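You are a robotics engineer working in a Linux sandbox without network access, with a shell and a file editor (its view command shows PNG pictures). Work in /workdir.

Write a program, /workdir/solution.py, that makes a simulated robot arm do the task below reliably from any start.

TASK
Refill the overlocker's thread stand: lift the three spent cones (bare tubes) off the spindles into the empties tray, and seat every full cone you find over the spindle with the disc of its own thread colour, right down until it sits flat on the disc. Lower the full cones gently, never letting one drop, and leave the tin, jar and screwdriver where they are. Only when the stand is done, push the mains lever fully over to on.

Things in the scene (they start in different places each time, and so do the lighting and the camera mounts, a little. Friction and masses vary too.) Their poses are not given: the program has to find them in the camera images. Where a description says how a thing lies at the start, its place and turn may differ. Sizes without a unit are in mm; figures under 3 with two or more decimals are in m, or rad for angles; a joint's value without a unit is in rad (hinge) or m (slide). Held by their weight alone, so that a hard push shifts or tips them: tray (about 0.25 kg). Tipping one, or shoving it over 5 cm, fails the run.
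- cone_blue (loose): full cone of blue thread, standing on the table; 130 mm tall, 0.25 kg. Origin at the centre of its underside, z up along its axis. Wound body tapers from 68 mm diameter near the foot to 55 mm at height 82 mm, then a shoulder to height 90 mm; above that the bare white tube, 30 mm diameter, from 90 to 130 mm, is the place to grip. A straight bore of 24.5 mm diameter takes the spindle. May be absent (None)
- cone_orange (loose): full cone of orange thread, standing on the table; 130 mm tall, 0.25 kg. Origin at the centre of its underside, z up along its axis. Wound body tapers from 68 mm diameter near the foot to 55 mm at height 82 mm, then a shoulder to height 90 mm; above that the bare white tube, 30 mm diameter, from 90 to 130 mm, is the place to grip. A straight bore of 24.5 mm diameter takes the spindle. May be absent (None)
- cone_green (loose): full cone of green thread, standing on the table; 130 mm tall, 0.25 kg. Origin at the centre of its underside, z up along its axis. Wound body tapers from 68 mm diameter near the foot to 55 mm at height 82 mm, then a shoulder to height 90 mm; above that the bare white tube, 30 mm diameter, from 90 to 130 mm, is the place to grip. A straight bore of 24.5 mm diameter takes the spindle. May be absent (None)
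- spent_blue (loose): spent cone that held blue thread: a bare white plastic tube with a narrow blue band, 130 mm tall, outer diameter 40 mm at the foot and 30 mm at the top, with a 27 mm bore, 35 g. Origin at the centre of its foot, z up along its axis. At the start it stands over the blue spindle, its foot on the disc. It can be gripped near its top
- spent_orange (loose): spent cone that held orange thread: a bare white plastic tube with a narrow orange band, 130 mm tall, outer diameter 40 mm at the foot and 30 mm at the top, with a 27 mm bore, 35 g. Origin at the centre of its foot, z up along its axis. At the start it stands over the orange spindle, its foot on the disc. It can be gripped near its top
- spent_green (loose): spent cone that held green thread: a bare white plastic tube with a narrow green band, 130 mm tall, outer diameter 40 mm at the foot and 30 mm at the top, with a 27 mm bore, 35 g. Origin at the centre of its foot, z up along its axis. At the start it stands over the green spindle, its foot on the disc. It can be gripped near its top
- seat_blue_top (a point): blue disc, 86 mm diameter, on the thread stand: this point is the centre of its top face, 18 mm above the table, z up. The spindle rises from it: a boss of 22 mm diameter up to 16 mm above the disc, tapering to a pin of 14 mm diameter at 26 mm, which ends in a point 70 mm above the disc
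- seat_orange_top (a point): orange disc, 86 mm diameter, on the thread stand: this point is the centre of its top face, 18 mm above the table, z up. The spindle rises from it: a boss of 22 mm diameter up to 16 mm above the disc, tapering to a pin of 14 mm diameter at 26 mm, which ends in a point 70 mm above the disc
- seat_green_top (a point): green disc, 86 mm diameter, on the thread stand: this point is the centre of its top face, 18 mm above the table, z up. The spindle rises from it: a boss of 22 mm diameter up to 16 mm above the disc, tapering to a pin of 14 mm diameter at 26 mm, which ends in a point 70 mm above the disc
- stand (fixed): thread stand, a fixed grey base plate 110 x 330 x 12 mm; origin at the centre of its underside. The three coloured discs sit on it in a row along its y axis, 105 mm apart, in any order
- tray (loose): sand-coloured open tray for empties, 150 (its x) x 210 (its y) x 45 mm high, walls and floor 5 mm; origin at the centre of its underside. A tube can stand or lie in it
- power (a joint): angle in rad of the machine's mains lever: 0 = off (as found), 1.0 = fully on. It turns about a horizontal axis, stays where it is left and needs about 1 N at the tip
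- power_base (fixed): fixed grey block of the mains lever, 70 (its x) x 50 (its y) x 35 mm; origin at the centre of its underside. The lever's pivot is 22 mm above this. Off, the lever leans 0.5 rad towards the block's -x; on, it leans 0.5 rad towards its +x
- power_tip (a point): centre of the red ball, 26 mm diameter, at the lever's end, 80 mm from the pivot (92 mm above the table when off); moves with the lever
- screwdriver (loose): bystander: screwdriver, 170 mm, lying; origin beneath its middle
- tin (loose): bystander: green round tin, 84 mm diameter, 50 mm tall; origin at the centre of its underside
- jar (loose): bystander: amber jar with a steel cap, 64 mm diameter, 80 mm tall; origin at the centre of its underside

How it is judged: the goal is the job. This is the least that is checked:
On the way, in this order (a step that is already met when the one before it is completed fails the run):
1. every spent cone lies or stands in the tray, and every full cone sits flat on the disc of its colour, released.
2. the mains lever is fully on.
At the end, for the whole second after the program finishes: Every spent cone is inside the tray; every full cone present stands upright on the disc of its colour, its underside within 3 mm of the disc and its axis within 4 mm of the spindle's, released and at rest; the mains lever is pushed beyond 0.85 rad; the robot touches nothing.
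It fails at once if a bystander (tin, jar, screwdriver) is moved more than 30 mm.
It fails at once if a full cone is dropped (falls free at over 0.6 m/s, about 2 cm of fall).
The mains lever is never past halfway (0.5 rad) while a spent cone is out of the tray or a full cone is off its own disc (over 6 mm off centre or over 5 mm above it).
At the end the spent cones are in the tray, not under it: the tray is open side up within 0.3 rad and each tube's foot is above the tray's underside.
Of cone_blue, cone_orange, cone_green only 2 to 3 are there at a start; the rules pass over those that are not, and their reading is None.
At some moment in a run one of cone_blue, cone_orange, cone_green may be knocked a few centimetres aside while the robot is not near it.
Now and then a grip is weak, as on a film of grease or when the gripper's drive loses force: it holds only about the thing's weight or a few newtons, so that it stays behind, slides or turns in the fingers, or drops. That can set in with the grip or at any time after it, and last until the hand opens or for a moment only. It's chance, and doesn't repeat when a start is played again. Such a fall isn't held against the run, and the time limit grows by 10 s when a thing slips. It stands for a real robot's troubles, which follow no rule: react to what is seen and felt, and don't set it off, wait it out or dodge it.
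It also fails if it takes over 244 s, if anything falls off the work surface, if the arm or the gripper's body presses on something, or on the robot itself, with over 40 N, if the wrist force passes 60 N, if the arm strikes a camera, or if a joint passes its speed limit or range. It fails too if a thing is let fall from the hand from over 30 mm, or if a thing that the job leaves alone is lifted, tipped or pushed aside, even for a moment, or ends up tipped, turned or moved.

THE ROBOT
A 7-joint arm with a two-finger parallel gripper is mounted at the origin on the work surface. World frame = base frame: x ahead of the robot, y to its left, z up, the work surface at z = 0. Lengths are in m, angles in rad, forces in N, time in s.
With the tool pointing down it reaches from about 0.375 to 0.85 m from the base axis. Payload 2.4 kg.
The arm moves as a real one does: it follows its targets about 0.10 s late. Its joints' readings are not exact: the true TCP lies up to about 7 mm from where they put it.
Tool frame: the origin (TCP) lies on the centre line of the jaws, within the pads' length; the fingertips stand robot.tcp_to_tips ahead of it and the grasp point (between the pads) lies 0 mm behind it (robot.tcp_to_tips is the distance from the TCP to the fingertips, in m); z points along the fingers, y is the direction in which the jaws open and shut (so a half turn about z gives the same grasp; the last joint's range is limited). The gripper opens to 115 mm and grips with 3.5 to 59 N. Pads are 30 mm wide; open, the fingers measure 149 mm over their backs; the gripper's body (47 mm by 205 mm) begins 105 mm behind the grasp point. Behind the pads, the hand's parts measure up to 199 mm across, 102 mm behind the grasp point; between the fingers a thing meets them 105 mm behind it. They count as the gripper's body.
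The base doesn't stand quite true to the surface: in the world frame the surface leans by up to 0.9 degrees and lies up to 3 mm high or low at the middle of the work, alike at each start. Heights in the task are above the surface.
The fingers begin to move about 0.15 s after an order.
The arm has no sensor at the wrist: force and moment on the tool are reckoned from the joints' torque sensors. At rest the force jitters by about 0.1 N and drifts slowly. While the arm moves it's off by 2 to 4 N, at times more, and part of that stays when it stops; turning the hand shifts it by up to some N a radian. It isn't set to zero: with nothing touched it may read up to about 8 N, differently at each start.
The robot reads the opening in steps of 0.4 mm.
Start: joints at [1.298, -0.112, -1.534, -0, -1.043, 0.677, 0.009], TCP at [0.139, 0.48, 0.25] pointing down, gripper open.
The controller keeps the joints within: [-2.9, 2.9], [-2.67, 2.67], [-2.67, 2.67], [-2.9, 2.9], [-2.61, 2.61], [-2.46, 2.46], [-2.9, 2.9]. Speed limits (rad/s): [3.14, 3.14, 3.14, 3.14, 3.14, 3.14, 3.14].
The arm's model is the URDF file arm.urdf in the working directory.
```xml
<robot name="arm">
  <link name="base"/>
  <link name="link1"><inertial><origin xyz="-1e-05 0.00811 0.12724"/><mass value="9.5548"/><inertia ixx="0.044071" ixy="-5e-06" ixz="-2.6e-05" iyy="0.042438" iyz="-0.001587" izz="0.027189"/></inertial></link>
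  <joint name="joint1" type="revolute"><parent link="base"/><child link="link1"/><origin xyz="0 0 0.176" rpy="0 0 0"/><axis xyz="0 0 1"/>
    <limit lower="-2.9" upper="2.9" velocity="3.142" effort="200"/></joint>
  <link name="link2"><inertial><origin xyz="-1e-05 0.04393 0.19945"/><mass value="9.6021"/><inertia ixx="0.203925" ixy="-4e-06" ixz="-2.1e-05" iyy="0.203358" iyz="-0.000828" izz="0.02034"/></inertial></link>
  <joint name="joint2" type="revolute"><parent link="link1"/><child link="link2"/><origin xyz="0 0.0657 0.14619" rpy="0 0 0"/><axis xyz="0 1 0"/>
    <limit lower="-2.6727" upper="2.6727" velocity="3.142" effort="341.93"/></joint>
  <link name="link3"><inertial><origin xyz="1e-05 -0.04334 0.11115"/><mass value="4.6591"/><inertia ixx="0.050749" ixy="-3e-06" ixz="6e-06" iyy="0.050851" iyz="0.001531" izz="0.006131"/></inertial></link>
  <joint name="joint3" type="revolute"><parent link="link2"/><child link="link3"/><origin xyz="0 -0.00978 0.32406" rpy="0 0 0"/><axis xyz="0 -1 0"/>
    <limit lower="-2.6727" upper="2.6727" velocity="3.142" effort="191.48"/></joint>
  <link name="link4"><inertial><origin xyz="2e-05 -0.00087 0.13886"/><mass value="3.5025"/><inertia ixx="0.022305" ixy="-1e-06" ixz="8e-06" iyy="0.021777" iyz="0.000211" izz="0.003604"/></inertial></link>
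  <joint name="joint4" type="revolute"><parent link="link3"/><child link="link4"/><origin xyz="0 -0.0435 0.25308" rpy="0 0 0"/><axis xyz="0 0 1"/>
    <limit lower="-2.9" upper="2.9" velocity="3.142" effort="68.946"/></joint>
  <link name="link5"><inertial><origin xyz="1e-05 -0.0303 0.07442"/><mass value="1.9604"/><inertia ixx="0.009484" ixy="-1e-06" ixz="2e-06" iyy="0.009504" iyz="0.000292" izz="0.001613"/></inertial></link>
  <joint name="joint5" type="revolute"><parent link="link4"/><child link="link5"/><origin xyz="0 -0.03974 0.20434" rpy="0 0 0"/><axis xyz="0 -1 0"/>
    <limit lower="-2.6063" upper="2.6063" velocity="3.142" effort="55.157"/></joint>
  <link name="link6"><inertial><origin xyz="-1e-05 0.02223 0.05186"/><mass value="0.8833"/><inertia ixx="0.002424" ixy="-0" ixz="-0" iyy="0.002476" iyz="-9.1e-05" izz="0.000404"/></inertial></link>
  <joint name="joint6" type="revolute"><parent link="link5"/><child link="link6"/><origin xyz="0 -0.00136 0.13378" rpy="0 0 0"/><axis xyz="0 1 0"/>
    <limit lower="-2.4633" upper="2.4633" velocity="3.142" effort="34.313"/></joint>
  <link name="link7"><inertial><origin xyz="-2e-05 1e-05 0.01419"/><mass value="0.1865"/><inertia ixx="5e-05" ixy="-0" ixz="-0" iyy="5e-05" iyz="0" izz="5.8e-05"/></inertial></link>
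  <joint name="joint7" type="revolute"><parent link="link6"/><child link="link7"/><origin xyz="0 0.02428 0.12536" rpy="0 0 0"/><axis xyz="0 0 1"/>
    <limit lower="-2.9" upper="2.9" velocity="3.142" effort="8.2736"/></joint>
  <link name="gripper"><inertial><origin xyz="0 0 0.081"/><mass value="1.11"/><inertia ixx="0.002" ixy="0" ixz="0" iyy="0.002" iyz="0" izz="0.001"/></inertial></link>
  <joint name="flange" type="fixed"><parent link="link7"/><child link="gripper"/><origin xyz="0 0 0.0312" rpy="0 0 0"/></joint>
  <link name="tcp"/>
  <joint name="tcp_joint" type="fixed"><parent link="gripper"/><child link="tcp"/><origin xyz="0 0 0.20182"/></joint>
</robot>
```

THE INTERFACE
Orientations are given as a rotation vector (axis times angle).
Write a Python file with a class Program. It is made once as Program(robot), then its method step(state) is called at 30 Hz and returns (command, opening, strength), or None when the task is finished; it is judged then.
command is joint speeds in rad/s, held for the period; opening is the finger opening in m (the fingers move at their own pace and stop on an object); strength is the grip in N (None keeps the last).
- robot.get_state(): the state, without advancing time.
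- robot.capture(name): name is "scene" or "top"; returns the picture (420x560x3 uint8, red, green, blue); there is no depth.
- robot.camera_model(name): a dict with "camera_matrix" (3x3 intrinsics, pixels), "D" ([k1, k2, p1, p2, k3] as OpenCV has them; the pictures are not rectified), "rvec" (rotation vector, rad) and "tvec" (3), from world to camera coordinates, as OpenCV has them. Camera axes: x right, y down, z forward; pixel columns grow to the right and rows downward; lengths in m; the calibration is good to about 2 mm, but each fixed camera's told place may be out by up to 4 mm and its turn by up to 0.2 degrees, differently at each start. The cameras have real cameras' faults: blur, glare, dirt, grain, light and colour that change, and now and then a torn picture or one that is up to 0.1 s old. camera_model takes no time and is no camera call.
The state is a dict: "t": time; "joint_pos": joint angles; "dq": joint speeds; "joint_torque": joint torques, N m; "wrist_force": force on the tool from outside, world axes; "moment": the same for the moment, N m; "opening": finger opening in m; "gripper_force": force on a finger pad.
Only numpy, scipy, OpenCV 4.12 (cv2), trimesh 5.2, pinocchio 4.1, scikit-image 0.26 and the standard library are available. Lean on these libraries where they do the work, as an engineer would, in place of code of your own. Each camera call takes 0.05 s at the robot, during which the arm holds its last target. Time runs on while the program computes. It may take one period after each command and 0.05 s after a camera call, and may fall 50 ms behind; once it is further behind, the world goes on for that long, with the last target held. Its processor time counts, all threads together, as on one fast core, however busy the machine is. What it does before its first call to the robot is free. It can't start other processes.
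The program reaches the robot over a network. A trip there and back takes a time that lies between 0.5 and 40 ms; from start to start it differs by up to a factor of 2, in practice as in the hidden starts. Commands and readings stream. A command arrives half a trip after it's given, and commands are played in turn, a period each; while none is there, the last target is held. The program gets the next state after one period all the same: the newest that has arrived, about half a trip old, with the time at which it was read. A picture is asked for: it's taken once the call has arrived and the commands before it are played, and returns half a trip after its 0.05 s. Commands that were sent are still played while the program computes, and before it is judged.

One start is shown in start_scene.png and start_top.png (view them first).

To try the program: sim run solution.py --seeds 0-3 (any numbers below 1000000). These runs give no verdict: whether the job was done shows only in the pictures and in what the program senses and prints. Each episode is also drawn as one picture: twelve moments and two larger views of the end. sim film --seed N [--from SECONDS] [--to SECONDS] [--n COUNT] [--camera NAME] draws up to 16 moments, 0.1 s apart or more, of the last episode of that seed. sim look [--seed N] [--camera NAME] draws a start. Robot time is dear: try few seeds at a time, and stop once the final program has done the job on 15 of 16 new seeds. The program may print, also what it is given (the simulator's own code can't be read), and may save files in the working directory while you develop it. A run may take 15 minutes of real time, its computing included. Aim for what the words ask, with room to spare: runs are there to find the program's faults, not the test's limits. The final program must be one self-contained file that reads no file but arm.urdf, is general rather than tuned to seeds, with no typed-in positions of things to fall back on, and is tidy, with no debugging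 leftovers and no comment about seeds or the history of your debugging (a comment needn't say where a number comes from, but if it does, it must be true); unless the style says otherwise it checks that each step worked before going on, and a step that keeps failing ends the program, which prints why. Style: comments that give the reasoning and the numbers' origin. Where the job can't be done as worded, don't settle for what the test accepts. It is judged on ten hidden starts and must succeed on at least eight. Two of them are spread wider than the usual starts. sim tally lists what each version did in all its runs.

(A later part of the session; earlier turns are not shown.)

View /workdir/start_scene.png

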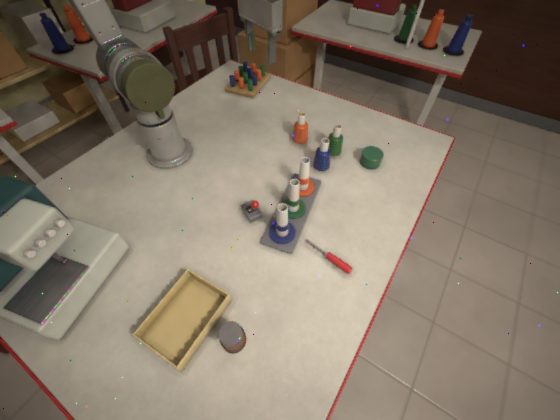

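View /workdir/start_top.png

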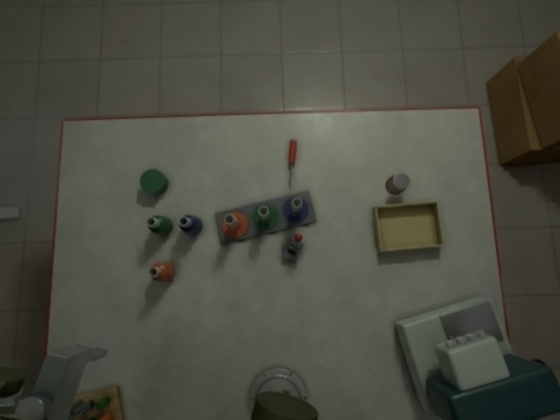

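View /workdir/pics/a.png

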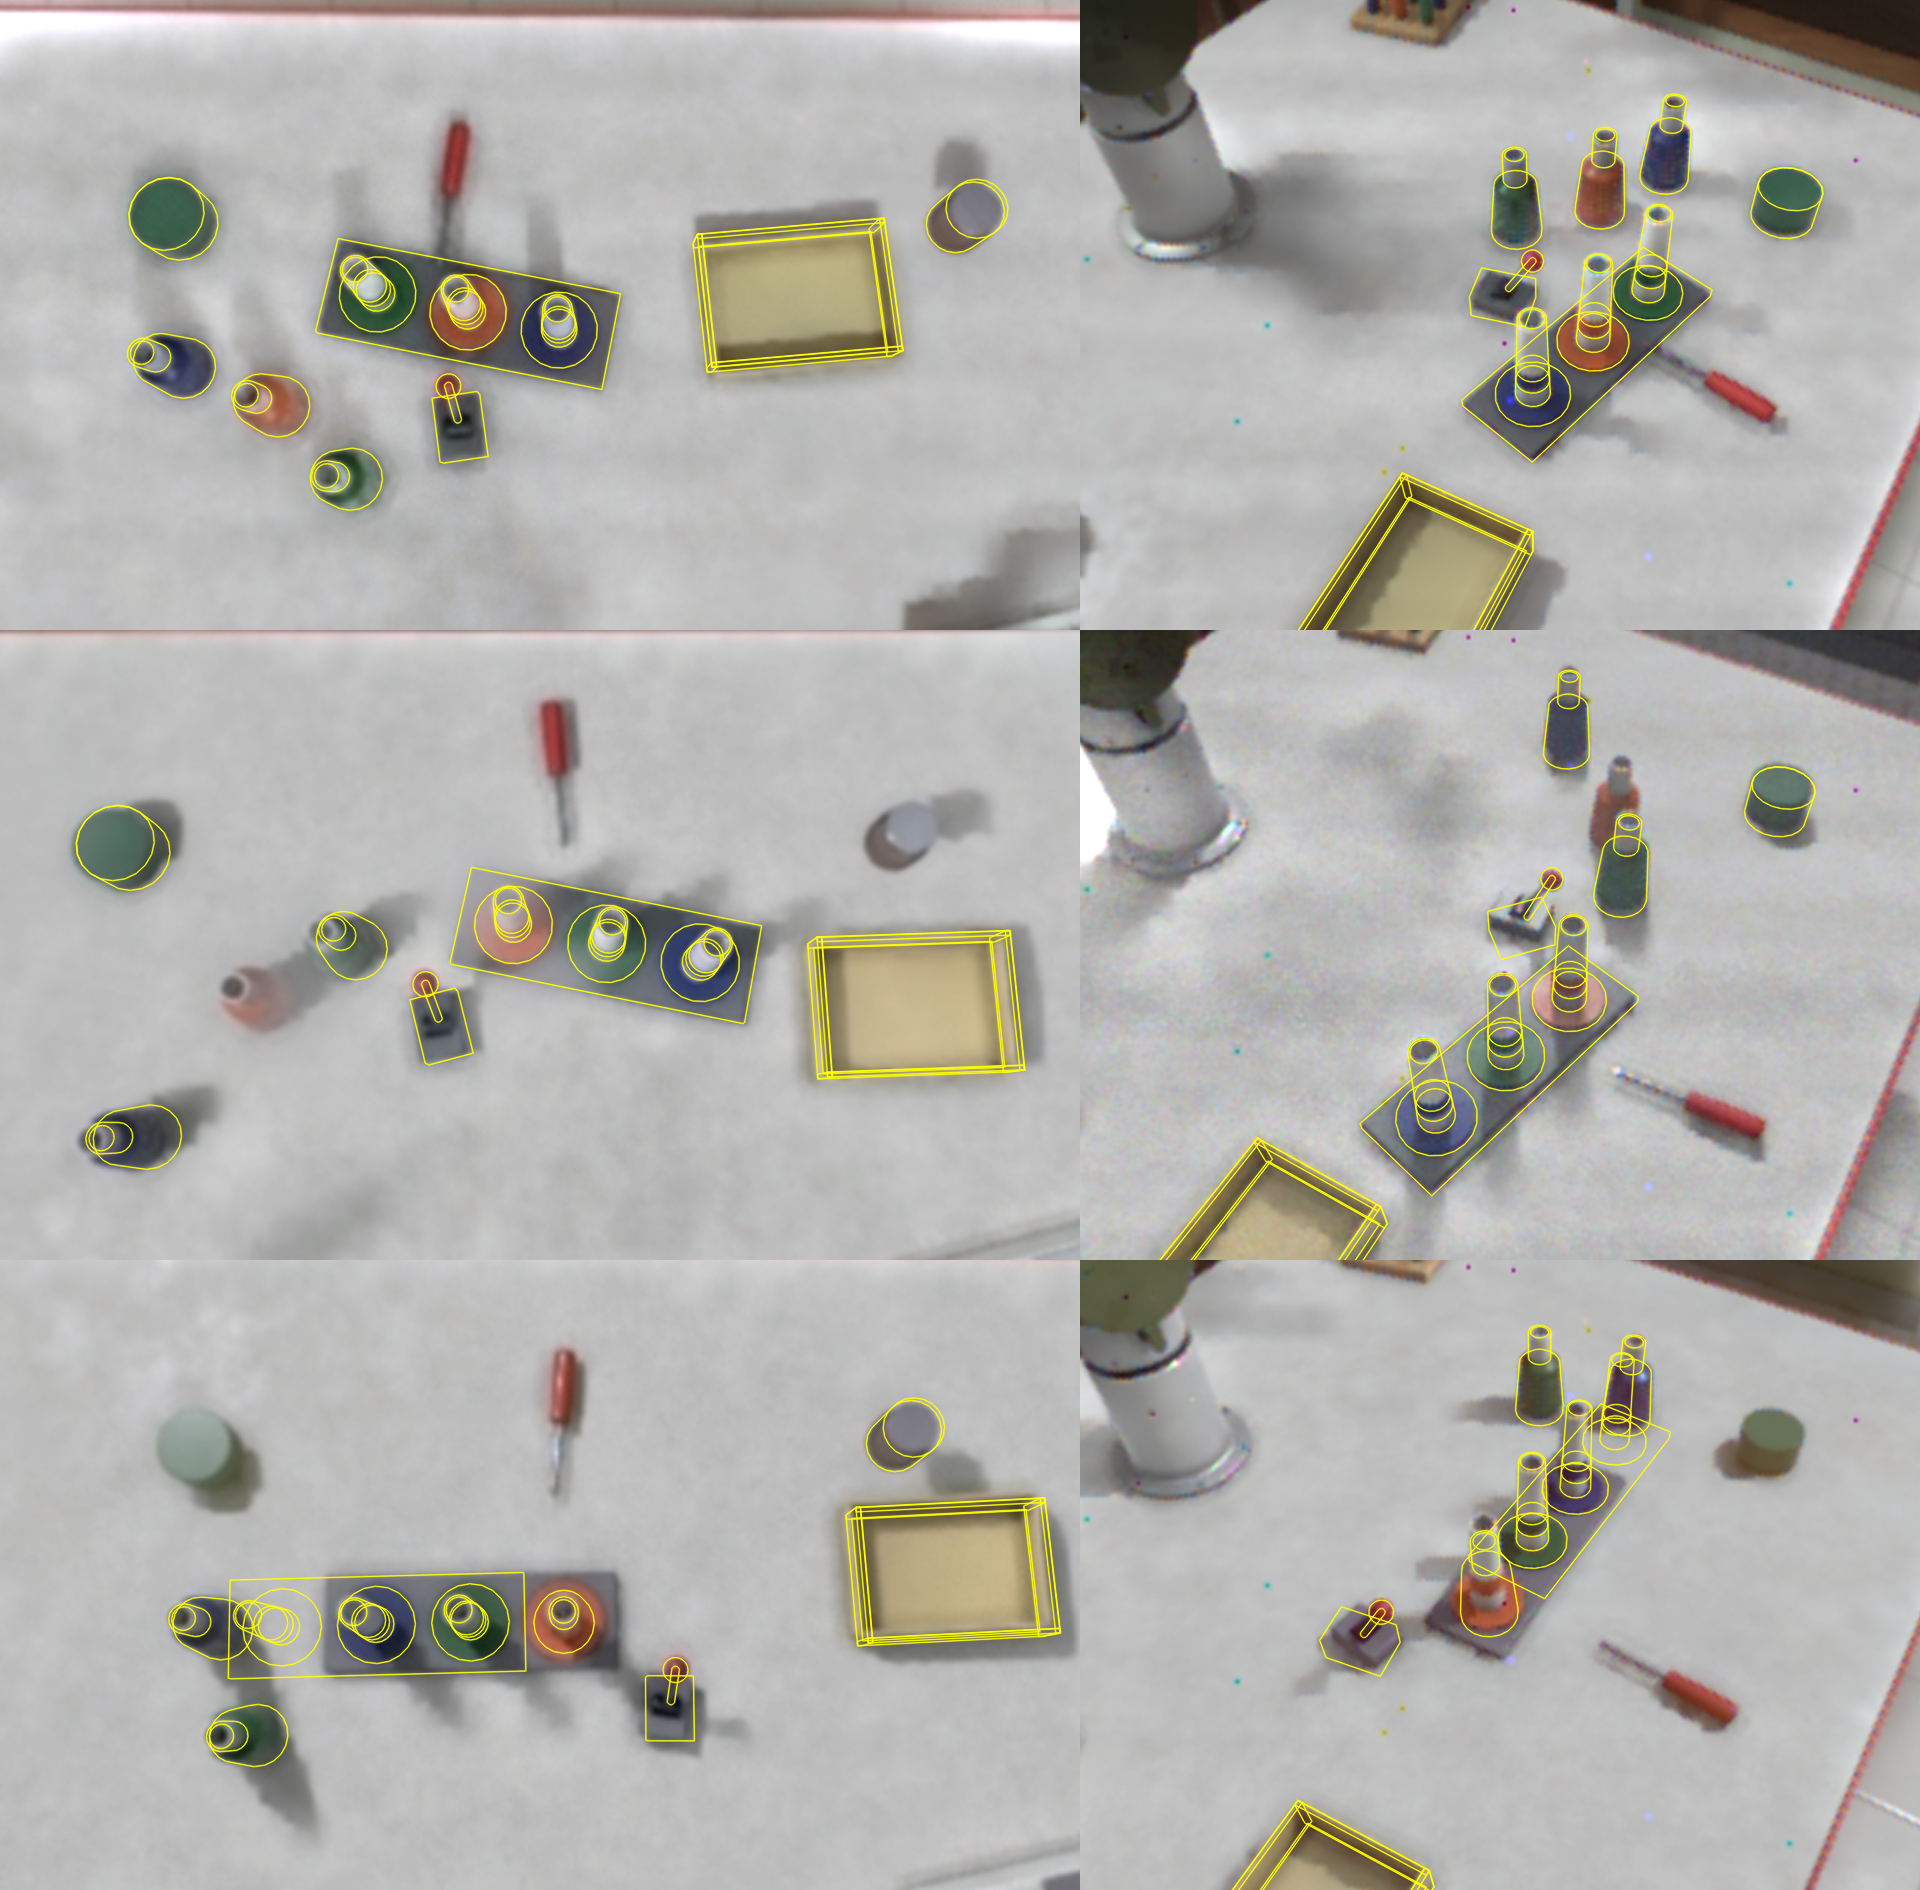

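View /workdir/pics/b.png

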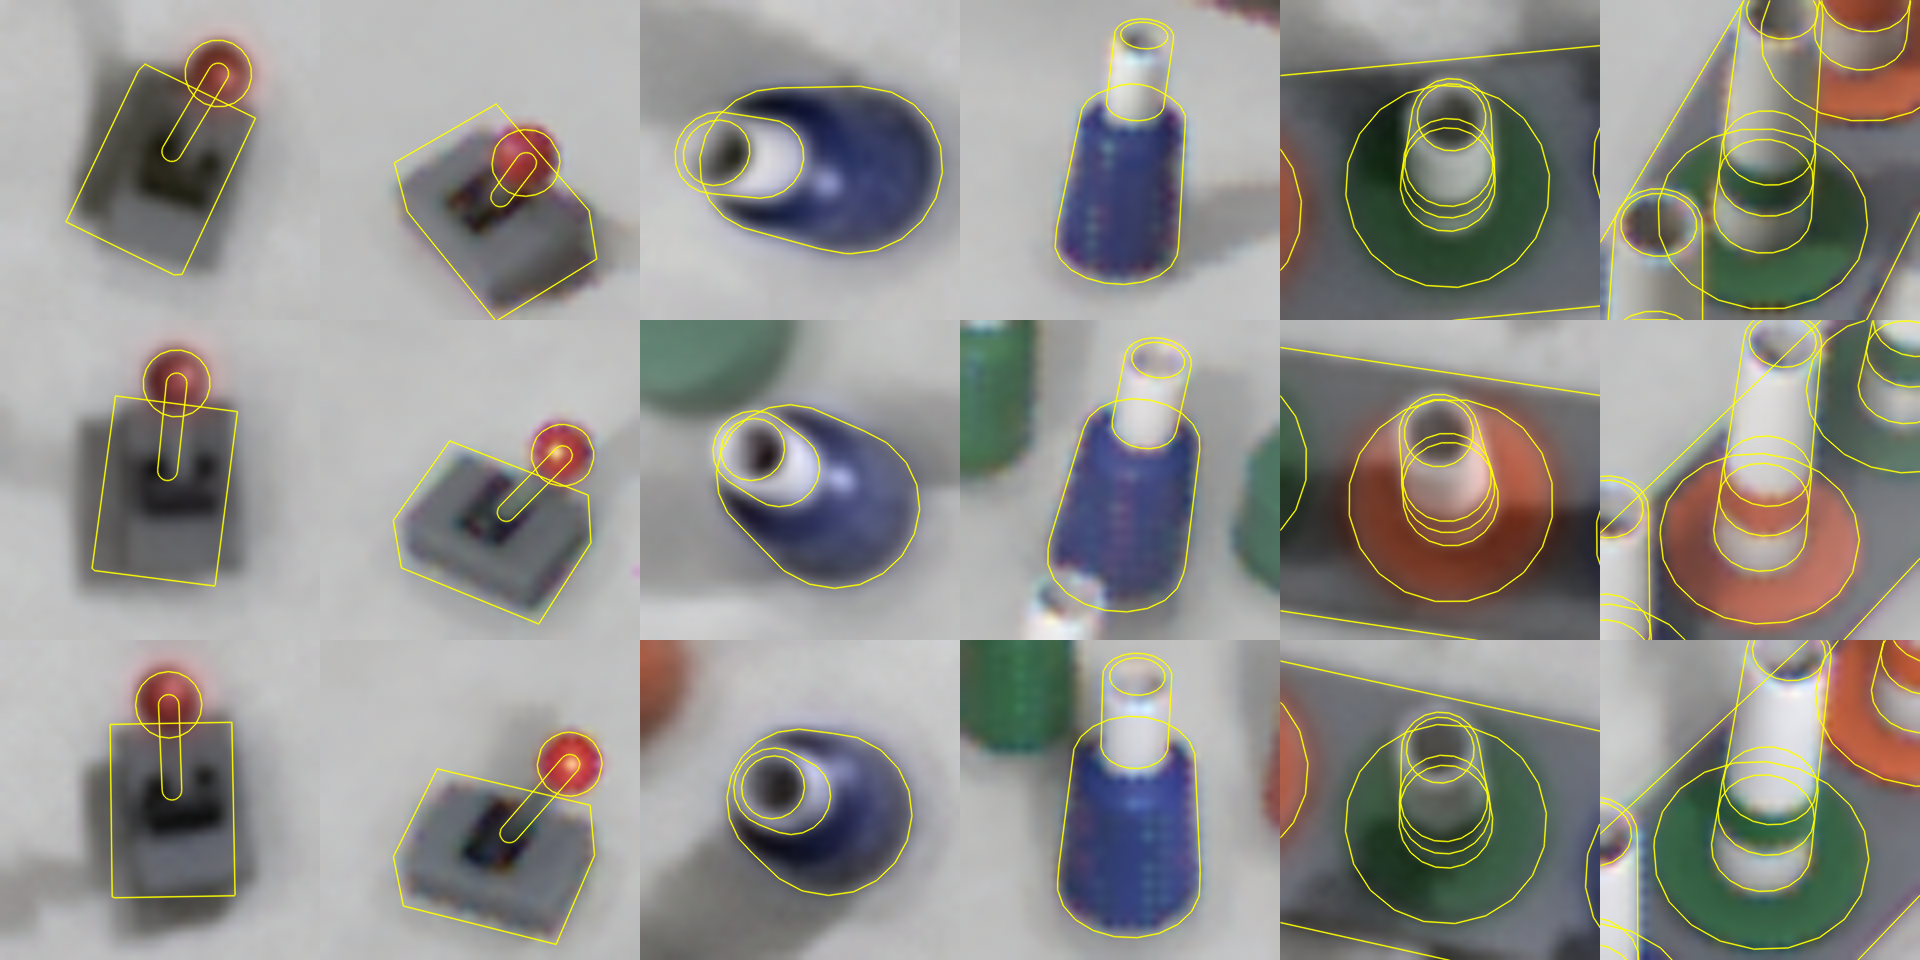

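```bash
cd /workdir; cat > dev/exp1.py <<'E'
import numpy as np, pinocchio as pin, pickle
DT=1/30
class Program:
    def __init__(s, robot):
        s.r=robot; s.m=pin.buildModelFromUrdf('arm.urdf'); s.d=s.m.createData(); s.f=s.m.getFrameId('tcp')
        s.g=None; s.log=[]; s.open=.06; s.str=10; s.tag=''
    def fk(s,q):
        pin.framesForwardKinematics(s.m,s.d,q); return s.d.oMf[s.f].copy()
    def ik(s,p,R,q):
        for _ in range(6):
            T=s.fk(q); e=np.r_[p-T.translation,pin.log3(R@T.rotation.T)]
            J=pin.computeFrameJacobian(s.m,s.d,q,s.f,pin.LOCAL_WORLD_ALIGNED)
            Ji=J.T@np.linalg.inv(J@J.T+1e-6*np.eye(6))
            q=q+Ji@e+(np.eye(7)-Ji@J)@((s.q0-q)*[0,1,1,1,1,1,0])*.02
        return q
    def tick(s,q):
        v=np.clip((q-s.q)/DT,-2,2); s.q=s.q+v*DT
        s.log.append((s.tag,s.st,s.q.copy(),s.fk(s.q).translation,s.fk(s.st['joint_pos']).translation))
        yield v,s.open,s.str
    def wait(s,t):
        for _ in range(int(t/DT)): yield from s.tick(s.q)
    def move(s,p,T):
        p0=s.fk(s.q).translation;n=int(T/DT)
        for i in range(1,n+1):
            u=i/n;u=u**3*(10-15*u+6*u*u)
            yield from s.tick(s.ik(p0+u*(np.array(p)-p0),s.R,s.q))
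    def run(s):
        s.q0=s.st['joint_pos'].copy(); s.q=s.q0.copy(); print(s.fk(s.q))
        s.R=np.array([[-1,0,0],[0,1,0],[0,0,-1.]]); R0=s.fk(s.q).rotation
        a=np.arctan2(R0[1,0],R0[0,0]); s.R=pin.rpy.rpyToMatrix(np.pi,0,a)
        s.open=0
        yield from s.wait(.5)
        for xy in ((.35,.3),(.62,.42),(.8,.15),(.75,-.15),(.42,-.14),(.38,-.4)):
            s.tag='go';yield from s.move((*xy,.25),1.6)
            yield from s.move((*xy,.03),1.); yield from s.wait(.4)
            s.tag='touch';f0=s.st['wrist_force'];p=s.fk(s.q).translation
            while s.st['wrist_force'][2]-f0[2]<8 and p[2]>-.02:
                p=p-(0,0,.015*DT); yield from s.tick(s.ik(p,s.R,s.q))
            yield from s.wait(.4)
            print(xy,p,s.fk(s.st['joint_pos']).translation,s.st['wrist_force']-f0,s.q.round(2))
            s.tag='up';yield from s.move((*xy,.25),1.)
        pickle.dump(s.log,open('data/exp1.pkl','wb'))
    def step(s,st):
        s.st=st
        if s.g is None: s.g=s.run()
        return next(s.g,None)
E
sim run dev/exp1.py --seeds 3; python3 - <<'E'
import pickle,numpy as np
np.set_printoptions(precision=2,suppress=True,linewidth=150)
L=pickle.load(open('data/exp1.pkl','rb'))
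for i,(tag,st,q,pc,pm) in enumerate(L[:330]):
    if i%3==0: print(tag,round(st['t'],2),pc*1e3,(pm-pc)*1e3,st['wrist_force'],round(st['opening']*1e3,1),round(st['gripper_force'],1))
E
```

```text
seed 3: stopped at 2.88 s: the force at the wrist passed 60 N (2.88 s)
  peaks (forces smoothed over 0.04 s; joint_speed as a share of its limit): {'wrist_N': 72.6, 'joint_speed': 0.22}
  printed:
      R =
     -0.277875  -0.960597 -0.0061811
     -0.960446   0.277941 -0.0171164
     0.0181599  0.0011804  -0.999834
      p = 0.136879 0.474887 0.241072
seed 3 drawn, picture: /workdir/pics/film_33_3.png
1 run
Traceback (most recent call last):
  File "<stdin>", line 3, in <module>
FileNotFoundError: [Errno 2] No such file or directory: 'data/exp1.pkl'
```

```bash
cd /workdir; sed -i 's/for xy in .*/for xy in ((.31,.46),(.62,.48),(.75,.15),(.75,-.22),(.39,.02),(.38,-.42)):/; s/^            s.tag=.up.;/            pickle.dump(s.log,open("data\/exp1.pkl","wb"));s.tag="up";/; s/(\*xy,.03)/(*xy,.04)/' dev/exp1.py
sim run dev/exp1.py --seeds 3; python3 - <<'E'
import pickle,numpy as np
np.set_printoptions(precision=2,suppress=True,linewidth=150)
L=pickle.load(open('data/exp1.pkl','rb'))
for i,(tag,st,q,pc,pm) in enumerate(L[:360]):
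    if i%3==0: print(tag,round(st['t'],2),pc*1e3,(pm-pc)*1e3,st['wrist_force'],round(st['opening']*1e3,1),round(st['gripper_force'],1))
E
```

```text
seed 3: ran (45.58 s)
  peaks (forces smoothed over 0.04 s; joint_speed as a share of its limit): {'wrist_N': 20.58, 'joint_speed': 0.42}
  printed:
      R =
     -0.277875  -0.960597 -0.0061811
     -0.960446   0.277941 -0.0171164
     0.0181599  0.0011804  -0.999834
      p = 0.136879 0.474887 0.241072
    
    (0.31, 0.46) [ 0.31        0.45999999 -0.00949998] [3.16158733e-01 4.67723211e-01 3.10496826e-04] [-1.2593648  -0.28621124 11.37939837] [ 0.99  0.23 -1.71  0.   -0.79  0.41 -0.3 ]
    (0.62, 0.48) [ 0.6199999   0.47999992 -0.01449999] [ 6.27211536e-01  4.84857142e-01 -4.85632882e-04] [-4.68653047 -1.78144905 13.29122682] [ 0.66  0.85 -0.93 -0.   -0.6   0.76 -0.62]
    (0.75, 0.15) [ 0.74999989  0.14999998 -0.01049999] [0.75875203 0.15123011 0.00293847] [-3.62823546  0.13027492 13.88144425] [ 0.2   0.79 -1.   -0.   -0.63  0.72 -1.09]
    (0.75, -0.22) [ 0.74999988 -0.21999996 -0.00549999] [ 0.75829262 -0.22296888  0.00632872] [-1.67478279  0.87646305  8.13644785] [-0.28  0.84 -0.93 -0.   -0.61  0.76 -1.57]
    (0.39, 0.02) [0.39000004 0.02       0.02300002] [0.39878079 0.01995213 0.02969244] [-1.33495203 -1.43264937 -0.33338566] [ 0.06 -0.28 -2.13  0.   -0.99  0.31 -1.23]
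    (0.38, -0.42) [ 0.37999999 -0.41999999 -0.00349998] [ 0.38632706 -0.42765158  0.00848916] [-1.86771044  4.8096157  18.70886941] [-0.83  0.26 -1.67  0.   -0.79  0.42 -2.12]
seed 3 drawn, picture: /workdir/pics/film_34_3.png
1 run
 0.0 [136.88 474.89 241.07] [0. 0. 0.] [0.81 0.68 1.41] 115.4 0.0
 0.09 [136.88 474.89 241.07] [-0.24 -0.49 -0.72] [-0.08 -0.17  0.25] 115.4 0.0
 0.19 [136.88 474.89 241.07] [-0.05 -0.09 -0.06] [-0.31  0.27  0.66] 113.9 0.0
 0.29 [136.88 474.89 241.07] [-0.12 -0.34 -0.47] [-0.44  0.44  0.23] 103.7 0.0
 0.39 [136.88 474.89 241.07] [-0.11 -0.17 -0.22] [0.14 0.4  0.57] 91.6 0.0
go 0.49 [136.89 474.89 241.07] [-0.14 -0.24 -0.36] [ 0.29 -0.16  0.56] 79.6 0.0
go 0.59 [137.76 474.81 241.12] [-0.6   0.66 -0.66] [ 0.54  1.25 -0.11] 67.1 0.0
go 0.69 [141.14 474.52 241.29] [-4.23  1.66  2.9 ] [ 0.06 -1.15 -0.13] 54.6 0.0
go 0.79 [148.05 473.93 241.65] [-9.36  3.2   4.25] [-0.44 -0.61 -1.06] 42.1 0.0
go 0.89 [158.81 473.   242.2 ] [-14.52   3.05   3.74] [-0.47 -1.35 -2.42] 29.6 0.0
go 0.99 [173.21 471.76 242.95] [-17.51   7.19   8.07] [ 0.56  0.49 -0.23] 17.6 0.0
go 1.09 [190.59 470.27 243.84] [-20.95   7.84   8.04] [-0.84 -0.1  -0.44] 5.1 0.0
go 1.19 [209.98 468.6  244.84] [-23.48   7.51   7.26] [-1.2  -0.67 -0.67] 0.8 0.0
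go 1.29 [230.19 466.86 245.88] [-24.67   7.52   7.07] [ 0.02  0.46 -0.83] 0.4 0.0
go 1.39 [249.99 465.16 246.91] [-24.12   7.29   7.  ] [1.38 0.13 0.66] 0.4 0.0
go 1.49 [268.16 463.6  247.84] [-21.92   6.88   6.97] [ 0.12 -0.56 -0.79] 0.4 0.0
go 1.59 [283.65 462.27 248.64] [-18.27   6.31   6.95] [-0.69  0.25  0.12] 0.4 0.0
go 1.69 [295.67 461.23 249.26] [-13.55   5.66   7.12] [-0.32  0.6  -0.48] 0.4 0.0
go 1.79 [303.86 460.53 249.68] [-8.35  5.16  7.51] [ 0.86 -0.97 -0.17] 0.4 0.0
go 1.89 [308.34 460.14 249.91] [-3.26  4.77  7.95] [ 0.89 -0.35 -0.89] 0.4 0.0
go 1.99 [309.88 460.01 249.99] [0.85 4.44 8.4 ] [ 1.39 -0.76 -0.94] 0.4 0.0
go 2.09 [310.   460.   249.93] [3.04 4.33 8.78] [ 1.03 -0.56 -1.65] 0.4 0.0
go 2.19 [310.   460.   245.96] [ 3.36  4.42 13.06] [ 0.44 -0.73 -1.64] 0.4 0.0
go 2.29 [310.   460.   231.79] [ 3.6   4.78 27.17] [-0.25 -0.84 -0.7 ] 0.4 0.0
go 2.39 [310.   460.   205.93] [ 5.4   7.32 46.55] [ 0.12 -0.79  2.73] 0.4 0.0
go 2.49 [310.   460.   170.94] [ 4.97  6.73 57.98] [-0.01 -0.19  0.44] 0.4 0.0
go 2.59 [310.   460.   131.91] [ 5.07  7.09 64.82] [0.15 0.72 0.49] 0.4 0.0
go 2.69 [310.   460.    94.94] [ 5.24  7.33 63.47] [ 0.22 -0.78 -0.73] 0.4 0.0
go 2.79 [310.   460.    65.59] [ 4.86  6.79 53.29] [ 1.23 -1.19 -0.18] 0.4 0.0
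go 2.89 [310.   460.    47.45] [ 4.34  6.04 37.41] [ 0.87 -0.7  -1.13] 0.4 0.0
go 2.99 [310.   460.    40.56] [ 4.02  5.53 20.53] [ 1.22 -0.45 -1.26] 0.4 0.0
go 3.09 [310. 460.  40.] [ 4.44  5.85 10.13] [ 0.63 -0.34 -1.9 ] 0.4 0.0
go 3.19 [310. 460.  40.] [5.71 7.48 9.25] [ 0.77 -0.86 -0.48] 0.4 0.0
go 3.29 [310. 460.  40.] [6.36 8.42 9.59] [ 0.65 -0.87 -0.15] 0.4 0.0
go 3.39 [310. 460.  40.] [6.   7.95 9.14] [-0.03 -0.98 -0.46] 0.4 0.0
touch 3.49 [310.  460.   39.5] [6.02 7.86 9.59] [ 0.32 -1.1  -0.09] 0.4 0.0
touch 3.59 [310. 460.  38.] [ 5.74  7.49 10.64] [ 0.06 -0.99 -0.18] 0.4 0.0
touch 3.69 [310.  460.   36.5] [ 5.77  7.49 11.57] [-0.56 -1.17 -0.5 ] 0.4 0.0
touch 3.79 [310. 460.  35.] [ 5.8   7.57 11.52] [-0.02 -0.41 -0.22] 0.4 0.0
touch 3.89 [310.  460.   33.5] [ 5.55  7.27 10.99] [-0.18  0.14 -0.1 ] 0.4 0.0
touch 3.99 [310. 460.  32.] [ 5.54  7.17 10.67] [ 0.39  0.52 -0.28] 0.4 0.0
touch 4.09 [310.  460.   30.5] [ 5.59  7.27 10.61] [-0.49  0.39  0.55] 0.4 0.0
touch 4.19 [310. 460.  29.] [ 5.57  7.24 10.51] [0.08 0.33 0.41] 0.4 0.0
touch 4.29 [310.  460.   27.5] [ 5.55  7.22 10.44] [-0.03  0.29  0.43] 0.4 0.0
touch 4.39 [310. 460.  26.] [ 5.6   7.28 10.46] [-1.05 -0.32  0.52] 0.4 0.0
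touch 4.49 [310.  460.   24.5] [ 5.8   7.14 10.41] [-0.88 -0.33  1.29] 0.4 0.0
touch 4.59 [310. 460.  23.] [ 5.78  7.18 10.4 ] [-0.59 -0.67  1.11] 0.4 0.0
touch 4.69 [310.  460.   21.5] [ 5.8  7.2 10.4] [-0.66  0.16  0.68] 0.4 0.0
touch 4.79 [310. 460.  20.] [ 5.84  7.22 10.39] [-0.69  0.43  0.9 ] 0.4 0.0
touch 4.89 [310.  460.   18.5] [ 5.84  7.24 10.39] [-0.85  1.02  0.99] 0.4 0.0
touch 4.99 [310. 460.  17.] [ 5.83  7.29 10.37] [-1.19  0.57 -0.01] 0.4 0.0
touch 5.09 [310.  460.   15.5] [ 5.86  7.28 10.38] [0.37 0.21 0.23] 0.4 0.0
touch 5.19 [310. 460.  14.] [ 5.92  7.33 10.39] [ 0.44  0.66 -0.18] 0.4 0.0
touch 5.29 [310.  460.   12.5] [ 5.9   7.29 10.35] [ 0.52  0.98 -0.56] 0.4 0.0
touch 5.39 [310. 460.  11.] [ 5.89  7.28 10.33] [ 0.49  0.37 -0.24] 0.4 0.0
touch 5.49 [310.  460.    9.5] [ 5.9   7.37 10.34] [ 0.95  0.04 -0.18] 0.4 0.0
touch 5.59 [310. 460.   8.] [ 5.94  7.38 10.33] [ 1.35  0.46 -0.22] 0.4 0.0
touch 5.69 [310.  460.    6.5] [ 5.91  7.36 10.31] [ 1.48  0.11 -0.08] 0.4 0.0
touch 5.79 [310. 460.   5.] [ 5.9   7.37 10.29] [2.07 0.07 0.29] 0.4 0.0
touch 5.89 [310.  460.    3.5] [ 5.95  7.42 10.31] [ 1.54  0.23 -0.2 ] 0.4 0.0
touch 5.99 [310. 460.   2.] [ 5.95  7.46 10.32] [ 1.29  0.2  -0.23] 0.4 0.0
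touch 6.09 [310.  460.    0.5] [ 6.    7.48 10.33] [1.23 0.92 0.04] 0.4 0.0
touch 6.19 [310. 460.  -1.] [ 6.01  7.48 10.33] [1.42 1.16 0.58] 0.4 0.0
touch 6.29 [310.  460.   -2.5] [ 6.04  7.51 10.32] [1.57 0.27 1.02] 0.4 0.0
touch 6.39 [310. 460.  -4.] [ 6.03  7.53 10.28] [1.18 0.76 0.66] 0.4 0.0
touch 6.49 [310.  460.   -5.5] [ 6.08  7.56 10.29] [0.97 0.49 0.98] 0.4 0.0
touch 6.59 [310. 460.  -7.] [ 6.06  7.57 10.28] [1.02 0.97 1.52] 0.4 0.0
touch 6.69 [310.  460.   -8.5] [ 6.05  7.6  10.28] [0.52 0.99 1.88] 0.4 0.0
touch 6.79 [310.  460.   -9.5] [6.04 7.61 9.82] [ 0.53  0.47 10.51] 0.4 5.4
touch 6.89 [310.  460.   -9.5] [6.16 7.72 9.8 ] [-0.62 -1.02 13.77] 0.4 6.7
touch 6.99 [310.  460.   -9.5] [6.15 7.69 9.78] [-0.78 -1.31 12.53] 0.4 5.9
touch 7.09 [310.  460.   -9.5] [6.13 7.65 9.79] [-0.85 -1.47 11.19] 0.4 5.0
up 7.19 [310.   460.    -9.41] [6.16 7.72 9.72] [-0.94 -1.39 11.29] 0.4 5.0
up 7.29 [310.   460.    -4.51] [6.17 7.72 4.83] [-0.95 -1.5  11.49] 0.4 5.2
up 7.39 [310. 460.  13.] [  6.14   7.66 -12.7 ] [-0.86 -1.23  9.68] 0.4 4.3
up 7.49 [310.   460.    44.96] [  2.77   3.21 -40.21] [ 0.26 -1.22 -4.4 ] 0.4 0.0
up 7.59 [310.   460.    88.19] [  1.68   1.64 -56.64] [ 0.74 -0.77 -2.16] 0.4 0.0
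up 7.69 [310.   460.   136.42] [  3.88   5.07 -62.71] [ 0.85  0.08 -1.76] 0.4 0.0
up 7.79 [310.   460.   182.12] [  4.02   5.12 -60.65] [ 0.3   0.14 -0.61] 0.4 0.0
up 7.89 [310.   460.   218.38] [  4.77   6.19 -47.87] [-0.19 -0.91  0.15] 0.4 0.0
up 7.99 [310.   460.   240.79] [  5.14   6.66 -28.46] [-1.39  0.68  0.76] 0.4 0.0
up 8.09 [310.   460.   249.31] [ 5.18  6.77 -8.22] [ 0.02 -0.51  0.84] 0.4 0.0
go 8.19 [310.03 460.   250.  ] [4.83 6.2  4.82] [ 0.62 -1.2  -0.08] 0.4 0.0
go 8.29 [311.58 460.1  250.  ] [2.13 4.44 6.7 ] [ 0.89 -0.2  -1.24] 0.4 0.0
go 8.39 [317.63 460.49 250.  ] [-4.5   3.34  6.94] [ 0.67 -0.97 -1.52] 0.4 0.0
go 8.49 [330.   461.29 250.  ] [-13.86   3.06  10.15] [-1.43 -0.15 -0.9 ] 0.4 0.0
go 8.59 [349.28 462.53 250.  ] [-22.78   2.62  10.62] [-0.33  0.6  -1.04] 0.4 0.0
go 8.69 [375.06 464.2  250.  ] [-31.17   2.04   9.7 ] [-1.27 -0.08  0.16] 0.4 0.0
go 8.79 [406.18 466.21 250.  ] [-38.82   1.24   9.24] [-1.03 -0.01 -0.08] 0.4 0.0
go 8.89 [440.89 468.44 250.  ] [-44.15   0.72   9.13] [-0.52  0.13 -0.07] 0.4 0.0
go 8.99 [477.1  470.78 250.  ] [-46.8    0.26   8.72] [-0.3  -0.42 -0.35] 0.4 0.0
go 9.09 [512.55 473.07 250.  ] [-46.28  -0.11   8.14] [-0.59 -0.43 -0.81] 0.4 0.0
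go 9.19 [545.08 475.17 250.  ] [-42.7   -0.37   7.34] [-0.39  0.15 -0.34] 0.4 0.0
go 9.29 [572.81 476.96 250.  ] [-36.43  -0.52   6.43] [ 0.19  0.7  -0.58] 0.4 0.0
go 9.39 [594.34 478.34 250.  ] [-28.05  -0.56   5.45] [ 0.63 -0.78 -1.28] 0.4 0.0
go 9.49 [609.   479.29 250.  ] [-18.62  -0.47   4.4 ] [ 1.29 -0.05  0.68] 0.4 0.0
go 9.59 [617.02 479.81 250.  ] [-9.3  -0.22  3.49] [ 0.33  0.26 -0.7 ] 0.4 0.0
go 9.69 [619.79 479.99 250.  ] [-1.57  0.12  3.02] [0.56 0.   0.04] 0.4 0.0
go 9.79 [620.   480.   249.93] [2.52 0.62 3.94] [ 0.74 -0.28 -0.82] 0.4 0.0
go 9.89 [620.   480.   245.96] [ 3.57  2.04 11.53] [ 0.28 -0.41  0.68] 0.4 0.0
go 9.99 [620.   480.   231.79] [ 4.19  2.22 24.87] [0.67 0.25 0.99] 0.4 0.0
go 10.09 [620.   480.   205.93] [ 5.42  3.08 44.03] [0.9  0.4  1.71] 0.4 0.0
go 10.19 [620.   480.   170.94] [ 6.71  4.37 59.16] [ 0.35 -0.06  1.33] 0.4 0.0
go 10.29 [620.   480.   131.91] [ 7.5   4.69 66.79] [ 1.52 -0.3   0.23] 0.4 0.0
go 10.39 [620.   480.    94.94] [ 8.11  5.69 69.64] [1.07 0.94 0.07] 0.4 0.0
go 10.49 [620.   480.    65.59] [ 7.11  4.42 59.67] [ 0.41 -0.12  0.77] 0.4 0.0
go 10.59 [620.   480.    47.45] [ 5.34  3.45 41.82] [ 0.36  0.49 -1.85] 0.4 0.0
go 10.69 [620.   480.    40.56] [ 5.16  2.99 24.63] [ 0.66 -0.98 -2.23] 0.4 0.0
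go 10.79 [620. 480.  40.] [ 5.78  3.6  13.69] [ 0.41 -0.26 -1.03] 0.4 0.0
go 10.89 [620. 480.  40.] [ 7.78  5.1  12.47] [0.37 0.05 0.25] 0.4 0.0
go 10.99 [620. 480.  40.] [ 8.55  5.64 13.14] [0.44 0.28 0.64] 0.4 0.0
go 11.09 [620. 480.  40.] [ 7.98  5.32 12.19] [ 0.2  -0.13 -0.25] 0.4 0.0
touch 11.19 [620.  480.   39.5] [ 8.15  5.25 12.79] [0.53 0.13 0.33] 0.4 0.0
touch 11.29 [620. 480.  38.] [ 7.5   4.99 13.36] [-0.11 -0.12 -0.5 ] 0.4 0.0
touch 11.39 [620.  480.   36.5] [ 7.48  4.79 13.32] [ 0.19 -0.36 -0.15] 0.4 0.0
touch 11.49 [620. 480.  35.] [ 7.07  4.63 12.75] [-0.38  0.33 -1.27] 0.4 0.0
touch 11.59 [620.  480.   33.5] [ 7.02  4.54 12.52] [-0.33  0.12 -0.66] 0.4 0.0
touch 11.69 [620. 480.  32.] [ 6.88  4.38 12.34] [-0.14  0.24 -0.69] 0.4 0.0
touch 11.79 [620.  480.   30.5] [ 6.79  4.34 12.32] [-0.28 -0.24 -0.55] 0.4 0.0
touch 11.89 [620. 480.  29.] [ 6.78  4.11 12.25] [ 0.08  0.1  -0.98] 0.4 0.0
```

```bash
cd /workdir; python3 - <<'E'
import pickle,numpy as np
np.set_printoptions(precision=2,suppress=True,linewidth=170)
L=pickle.load(open('data/exp1.pkl','rb'))
for i,(tag,st,q,pc,pm) in enumerate(L):
    if abs(pc[0]-.39)<1e-4 and abs(pc[1]-.02)<1e-4 and tag=='touch': print(tag,round(st['t'],2),pc*1e3,(pm-pc)*1e3,st['wrist_force'],st['dq']*100,round(st['gripper_force'],1))
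q0=np.array([1.298, -0.112, -1.534, -0, -1.043, 0.677, 0.009])-L[0][2]
for i in range(1,len(L)):
    if L[i][0]=='touch' and L[i-1][0]=='go': print((L[i][1]['joint_pos']-L[i][2]-q0)*1e3, (L[i+30][1]['joint_pos']-L[i+27][2]-q0)*1e3)
F=np.array([l[1]['wrist_force'] for l in L if l[0]=='go']);print(F.std(0),F.min(0),F.max(0))
E
sim film --seed 3 --from 21 --to 30 --n 4 --camera scene
```

```text
touch 34.42 [390.   20.   39.5] [9.24 0.05 8.43] [ 0.98  0.81 -0.19] [ 0.03  0.28 -0.55  0.16 -0.32  0.31 -0.02] 0.0
touch 34.46 [390.  20.  39.] [9.12 0.03 8.89] [ 0.91  0.79 -0.21] [0.07 0.02 0.09 0.02 0.05 0.02 0.09] 0.0
touch 34.49 [390.   20.   38.5] [9.33 0.08 9.52] [ 1.28  0.61 -0.56] [ 0.12 -0.25  0.62 -0.06  0.53 -0.51  0.08] 0.0
touch 34.52 [390.  20.  38.] [ 9.64  0.07 10.11] [1.56 0.88 0.1 ] [ 0.   -0.31 -0.31 -0.15  1.75 -0.69  0.04] 0.0
touch 34.56 [390.   20.   37.5] [ 9.86  0.07 10.43] [1.5  0.57 0.08] [ 0.06  1.   -1.2   0.06  1.96 -1.95  0.03] 0.0
touch 34.59 [390.  20.  37.] [10.01  0.09 10.51] [ 1.29  0.67 -0.5 ] [-0.1   2.19 -2.01  0.05  2.05 -1.85  0.09] 0.0
touch 34.62 [390.   20.   36.5] [ 9.85  0.08 10.37] [ 1.74  0.25 -0.75] [ 0.03  2.37 -2.65 -0.04  1.49 -1.37  0.07] 0.0
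touch 34.66 [390.  20.  36.] [ 9.49  0.05 10.14] [ 1.37  0.36 -0.45] [-0.02  2.54 -2.61  0.19  1.45 -0.94  0.16] 0.0
touch 34.69 [390.   20.   35.5] [9.14 0.04 9.9 ] [ 1.47  0.1  -0.6 ] [ 0.07  2.59 -2.16  0.07  1.71 -1.53 -0.05] 0.0
touch 34.73 [390.  20.  35.] [8.97 0.06 9.74] [ 1.5   0.11 -0.31] [ 0.    2.51 -2.01  0.05  2.   -1.86 -0.07] 0.0
touch 34.76 [390.   20.   34.5] [8.92 0.01 9.64] [ 1.32  0.29 -0.12] [-0.15  2.48 -1.76 -0.22  2.09 -1.99  0.09] 0.0
touch 34.79 [390.  20.  34.] [ 8.98 -0.    9.59] [ 1.63  0.47 -0.02] [ 0.15  2.31 -1.7   0.1   2.11 -1.97  0.08] 0.0
touch 34.83 [390.   20.   33.5] [9.04 0.05 9.58] [1.9  0.65 0.23] [ 0.02  2.48 -1.48  0.14  2.03 -1.78  0.14] 0.0
touch 34.86 [390.  20.  33.] [9.03 0.03 9.54] [ 1.44  0.33 -0.28] [-0.11  2.2  -1.51 -0.09  1.98 -1.65 -0.01] 0.0
touch 34.89 [390.   20.   32.5] [ 9.01 -0.    9.48] [ 1.35  0.04 -0.19] [-0.02  2.11 -1.63  0.2   2.03 -1.61  0.1 ] 0.0
touch 34.92 [390.  20.  32.] [8.99 0.01 9.47] [ 1.42  0.02 -0.29] [-0.18  2.27 -1.63 -0.05  1.91 -1.68  0.07] 0.0
touch 34.96 [390.   20.   31.5] [9.01 0.05 9.45] [ 1.32 -0.19 -0.38] [ 0.02  2.08 -1.69 -0.03  2.04 -1.76 -0.01] 0.0
touch 34.99 [390.  20.  31.] [9.01 0.02 9.45] [ 1.2  -0.39 -0.68] [-0.15  2.04 -1.66 -0.07  1.82 -1.77 -0.05] 0.0
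touch 35.02 [390.   20.   30.5] [ 9.02 -0.01  9.48] [ 0.86 -0.49 -0.71] [-0.09  2.13 -1.48  0.03  1.9  -1.73  0.03] 0.0
touch 35.06 [390.  20.  30.] [9.02 0.02 9.43] [ 0.72 -0.07 -0.5 ] [-0.02  2.25 -1.58 -0.03  1.89 -1.81 -0.03] 0.0
touch 35.09 [390.   20.   29.5] [9.07 0.02 9.44] [ 0.75 -0.22 -0.24] [-0.17  2.18 -1.7   0.03  1.85 -1.78  0.09] 0.0
touch 35.12 [390.  20.  29.] [8.99 0.02 9.4 ] [ 0.83 -0.26  0.06] [-0.05  2.11 -1.63 -0.03  1.84 -1.73 -0.06] 0.0
touch 35.16 [390.   20.   28.5] [9.1  0.03 9.45] [ 0.54  0.04 -0.31] [-0.05  2.06 -1.5  -0.    1.86 -1.71  0.15] 0.0
touch 35.19 [390.  20.  28.] [9.03 0.04 9.4 ] [ 0.98 -0.08 -0.13] [-0.07  2.03 -1.58  0.11  2.05 -1.84 -0.  ] 0.0
touch 35.23 [390.   20.   27.5] [9.05 0.01 9.4 ] [ 0.74 -0.24  0.17] [ 0.02  2.1  -1.54  0.    1.92 -1.67 -0.16] 0.0
touch 35.26 [390.  20.  27.] [9.11 0.03 9.45] [ 0.32  0.03 -0.38] [-0.13  2.16 -1.52  0.02  1.94 -1.64  0.  ] 0.0
touch 35.29 [390.   20.   26.5] [9.09 0.03 9.4 ] [ 0.05 -0.36  0.08] [-0.04  2.1  -1.6   0.19  1.89 -1.77 -0.07] 0.0
touch 35.33 [390.  20.  26.] [9.14 0.03 9.44] [ 0.09 -0.54  0.25] [ 0.07  2.1  -1.51  0.02  1.99 -1.63  0.11] 0.0
touch 35.36 [390.   20.   25.5] [9.13 0.03 9.42] [ 0.39 -0.23  0.42] [ 0.02  2.12 -1.54  0.14  1.99 -1.67 -0.06] 0.0
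touch 35.39 [390.  20.  25.] [9.12 0.02 9.42] [ 0.03 -0.15  0.63] [-0.    2.14 -1.55  0.07  1.86 -1.85  0.04] 0.0
touch 35.42 [390.   20.   24.5] [9.17 0.01 9.41] [-0.54 -0.2   2.46] [ 0.08  1.87 -1.18 -0.28  2.13 -2.26  0.14] 0.0
touch 35.46 [390.  20.  24.] [ 9.51 -0.02  9.63] [-0.93 -0.2   3.67] [-0.09  1.7  -0.34 -0.37  2.39 -2.04  0.27] 0.0
touch 35.49 [390.   20.   23.5] [10.03 -0.03  9.97] [-1.11 -0.74  5.08] [ 0.06  1.66 -0.23 -0.19  2.66 -2.74  0.32] 0.0
touch 35.52 [390.  20.  23.] [10.55 -0.02 10.24] [-1.36 -0.35  6.13] [-0.01  1.37 -0.49 -0.13  2.56 -2.64  0.42] 0.0
touch 35.56 [390.  20.  23.] [11.03 -0.03 10.05] [-1.31 -0.57  8.08] [-0.05  1.49 -0.29 -0.41  2.26 -2.35  0.43] 0.0
touch 35.59 [390.  20.  23.] [11.55 -0.05  9.89] [-1.4  -0.37  9.75] [-0.15  1.33 -0.15 -0.18  2.41 -2.54  0.41] 0.0
touch 35.62 [390.  20.  23.] [12.05 -0.05  9.7 ] [-1.54 -1.35 10.84] [-0.1   1.42 -0.05 -0.    2.41 -2.33  0.21] 0.0
touch 35.66 [390.  20.  23.] [12.49 -0.03  9.56] [-1.59 -1.29 11.44] [-0.1   0.72 -0.16  0.02  1.49 -1.41 -0.06] 0.0
touch 35.69 [390.  20.  23.] [12.64 -0.01  9.49] [-1.53 -1.1  11.68] [ 0.08  0.39 -0.06  0.    0.38 -0.13  0.02] 0.0
touch 35.73 [390.  20.  23.] [12.58 -0.02  9.44] [-1.44 -1.25 11.7 ] [ 0.    0.03 -0.04 -0.07 -0.07  0.2  -0.05] 0.0
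touch 35.76 [390.  20.  23.] [12.49 -0.03  9.39] [-1.47 -1.23 11.33] [-0.04  0.01 -0.3  -0.15  0.21  0.04 -0.11] 0.0
touch 35.79 [390.  20.  23.] [12.46 -0.03  9.37] [-1.26 -1.25 11.19] [-0.03 -0.02 -0.19  0.01 -0.12  0.04  0.01] 0.0
touch 35.83 [390.  20.  23.] [12.48 -0.03  9.36] [-1.21 -1.1  11.13] [-0.03  0.06 -0.03  0.01 -0.15 -0.04  0.03] 0.0
touch 35.86 [390.  20.  23.] [12.25  0.07  9.19] [ 2.34 -1.27  1.75] [ 0.27  1.74 -2.53  1.88 -1.54 -1.21  9.77] 0.0
touch 35.89 [390.  20.  23.] [10.76  0.24  8.13] [ 1.14 -0.4   0.28] [ 0.34  2.17 -5.26  0.42 -2.29  2.29 -1.67] 0.0
touch 35.92 [390.  20.  23.] [9.11 0.09 7.13] [-0.75  0.26 -0.25] [-0.45  1.12 -3.53 -0.36 -1.19  0.97 -0.08] 0.0
[-0.15 -0.5   1.98 -0.26  0.4   0.91 -0.27] [-0.53 -0.56  0.81 -0.27 -0.39  0.6  -0.29]
[-0.87 -2.07  1.37  0.49  2.93  1.54 -0.17] [-0.75 -0.38  0.72  0.03 -1.8   0.62 -0.2 ]
[-0.09 -1.27  1.84 -0.34  2.97  1.34 -0.22] [-0.2  -0.42  0.73 -0.28 -2.21  0.6  -0.28]
[ 0.28 -1.52  1.5   0.06  3.29  1.48 -0.24] [-0.24 -0.36  0.79  0.09 -1.87  0.66 -0.31]
[-0.1  -0.98  1.67  0.12 -0.89  0.58 -0.16] [-0.12 -0.66  1.    0.03 -0.58  0.56 -0.13]
[-0.17 -1.05  1.95 -0.6   0.35  0.88 -0.21] [-0.21 -0.53  0.84 -0.6  -0.36  0.6  -0.23]
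[0.69 0.83 1.02] [-1.71 -2.45 -2.6 ] [3.1  2.52 3.85]
picture: /workdir/pics/part_0_3.png
```

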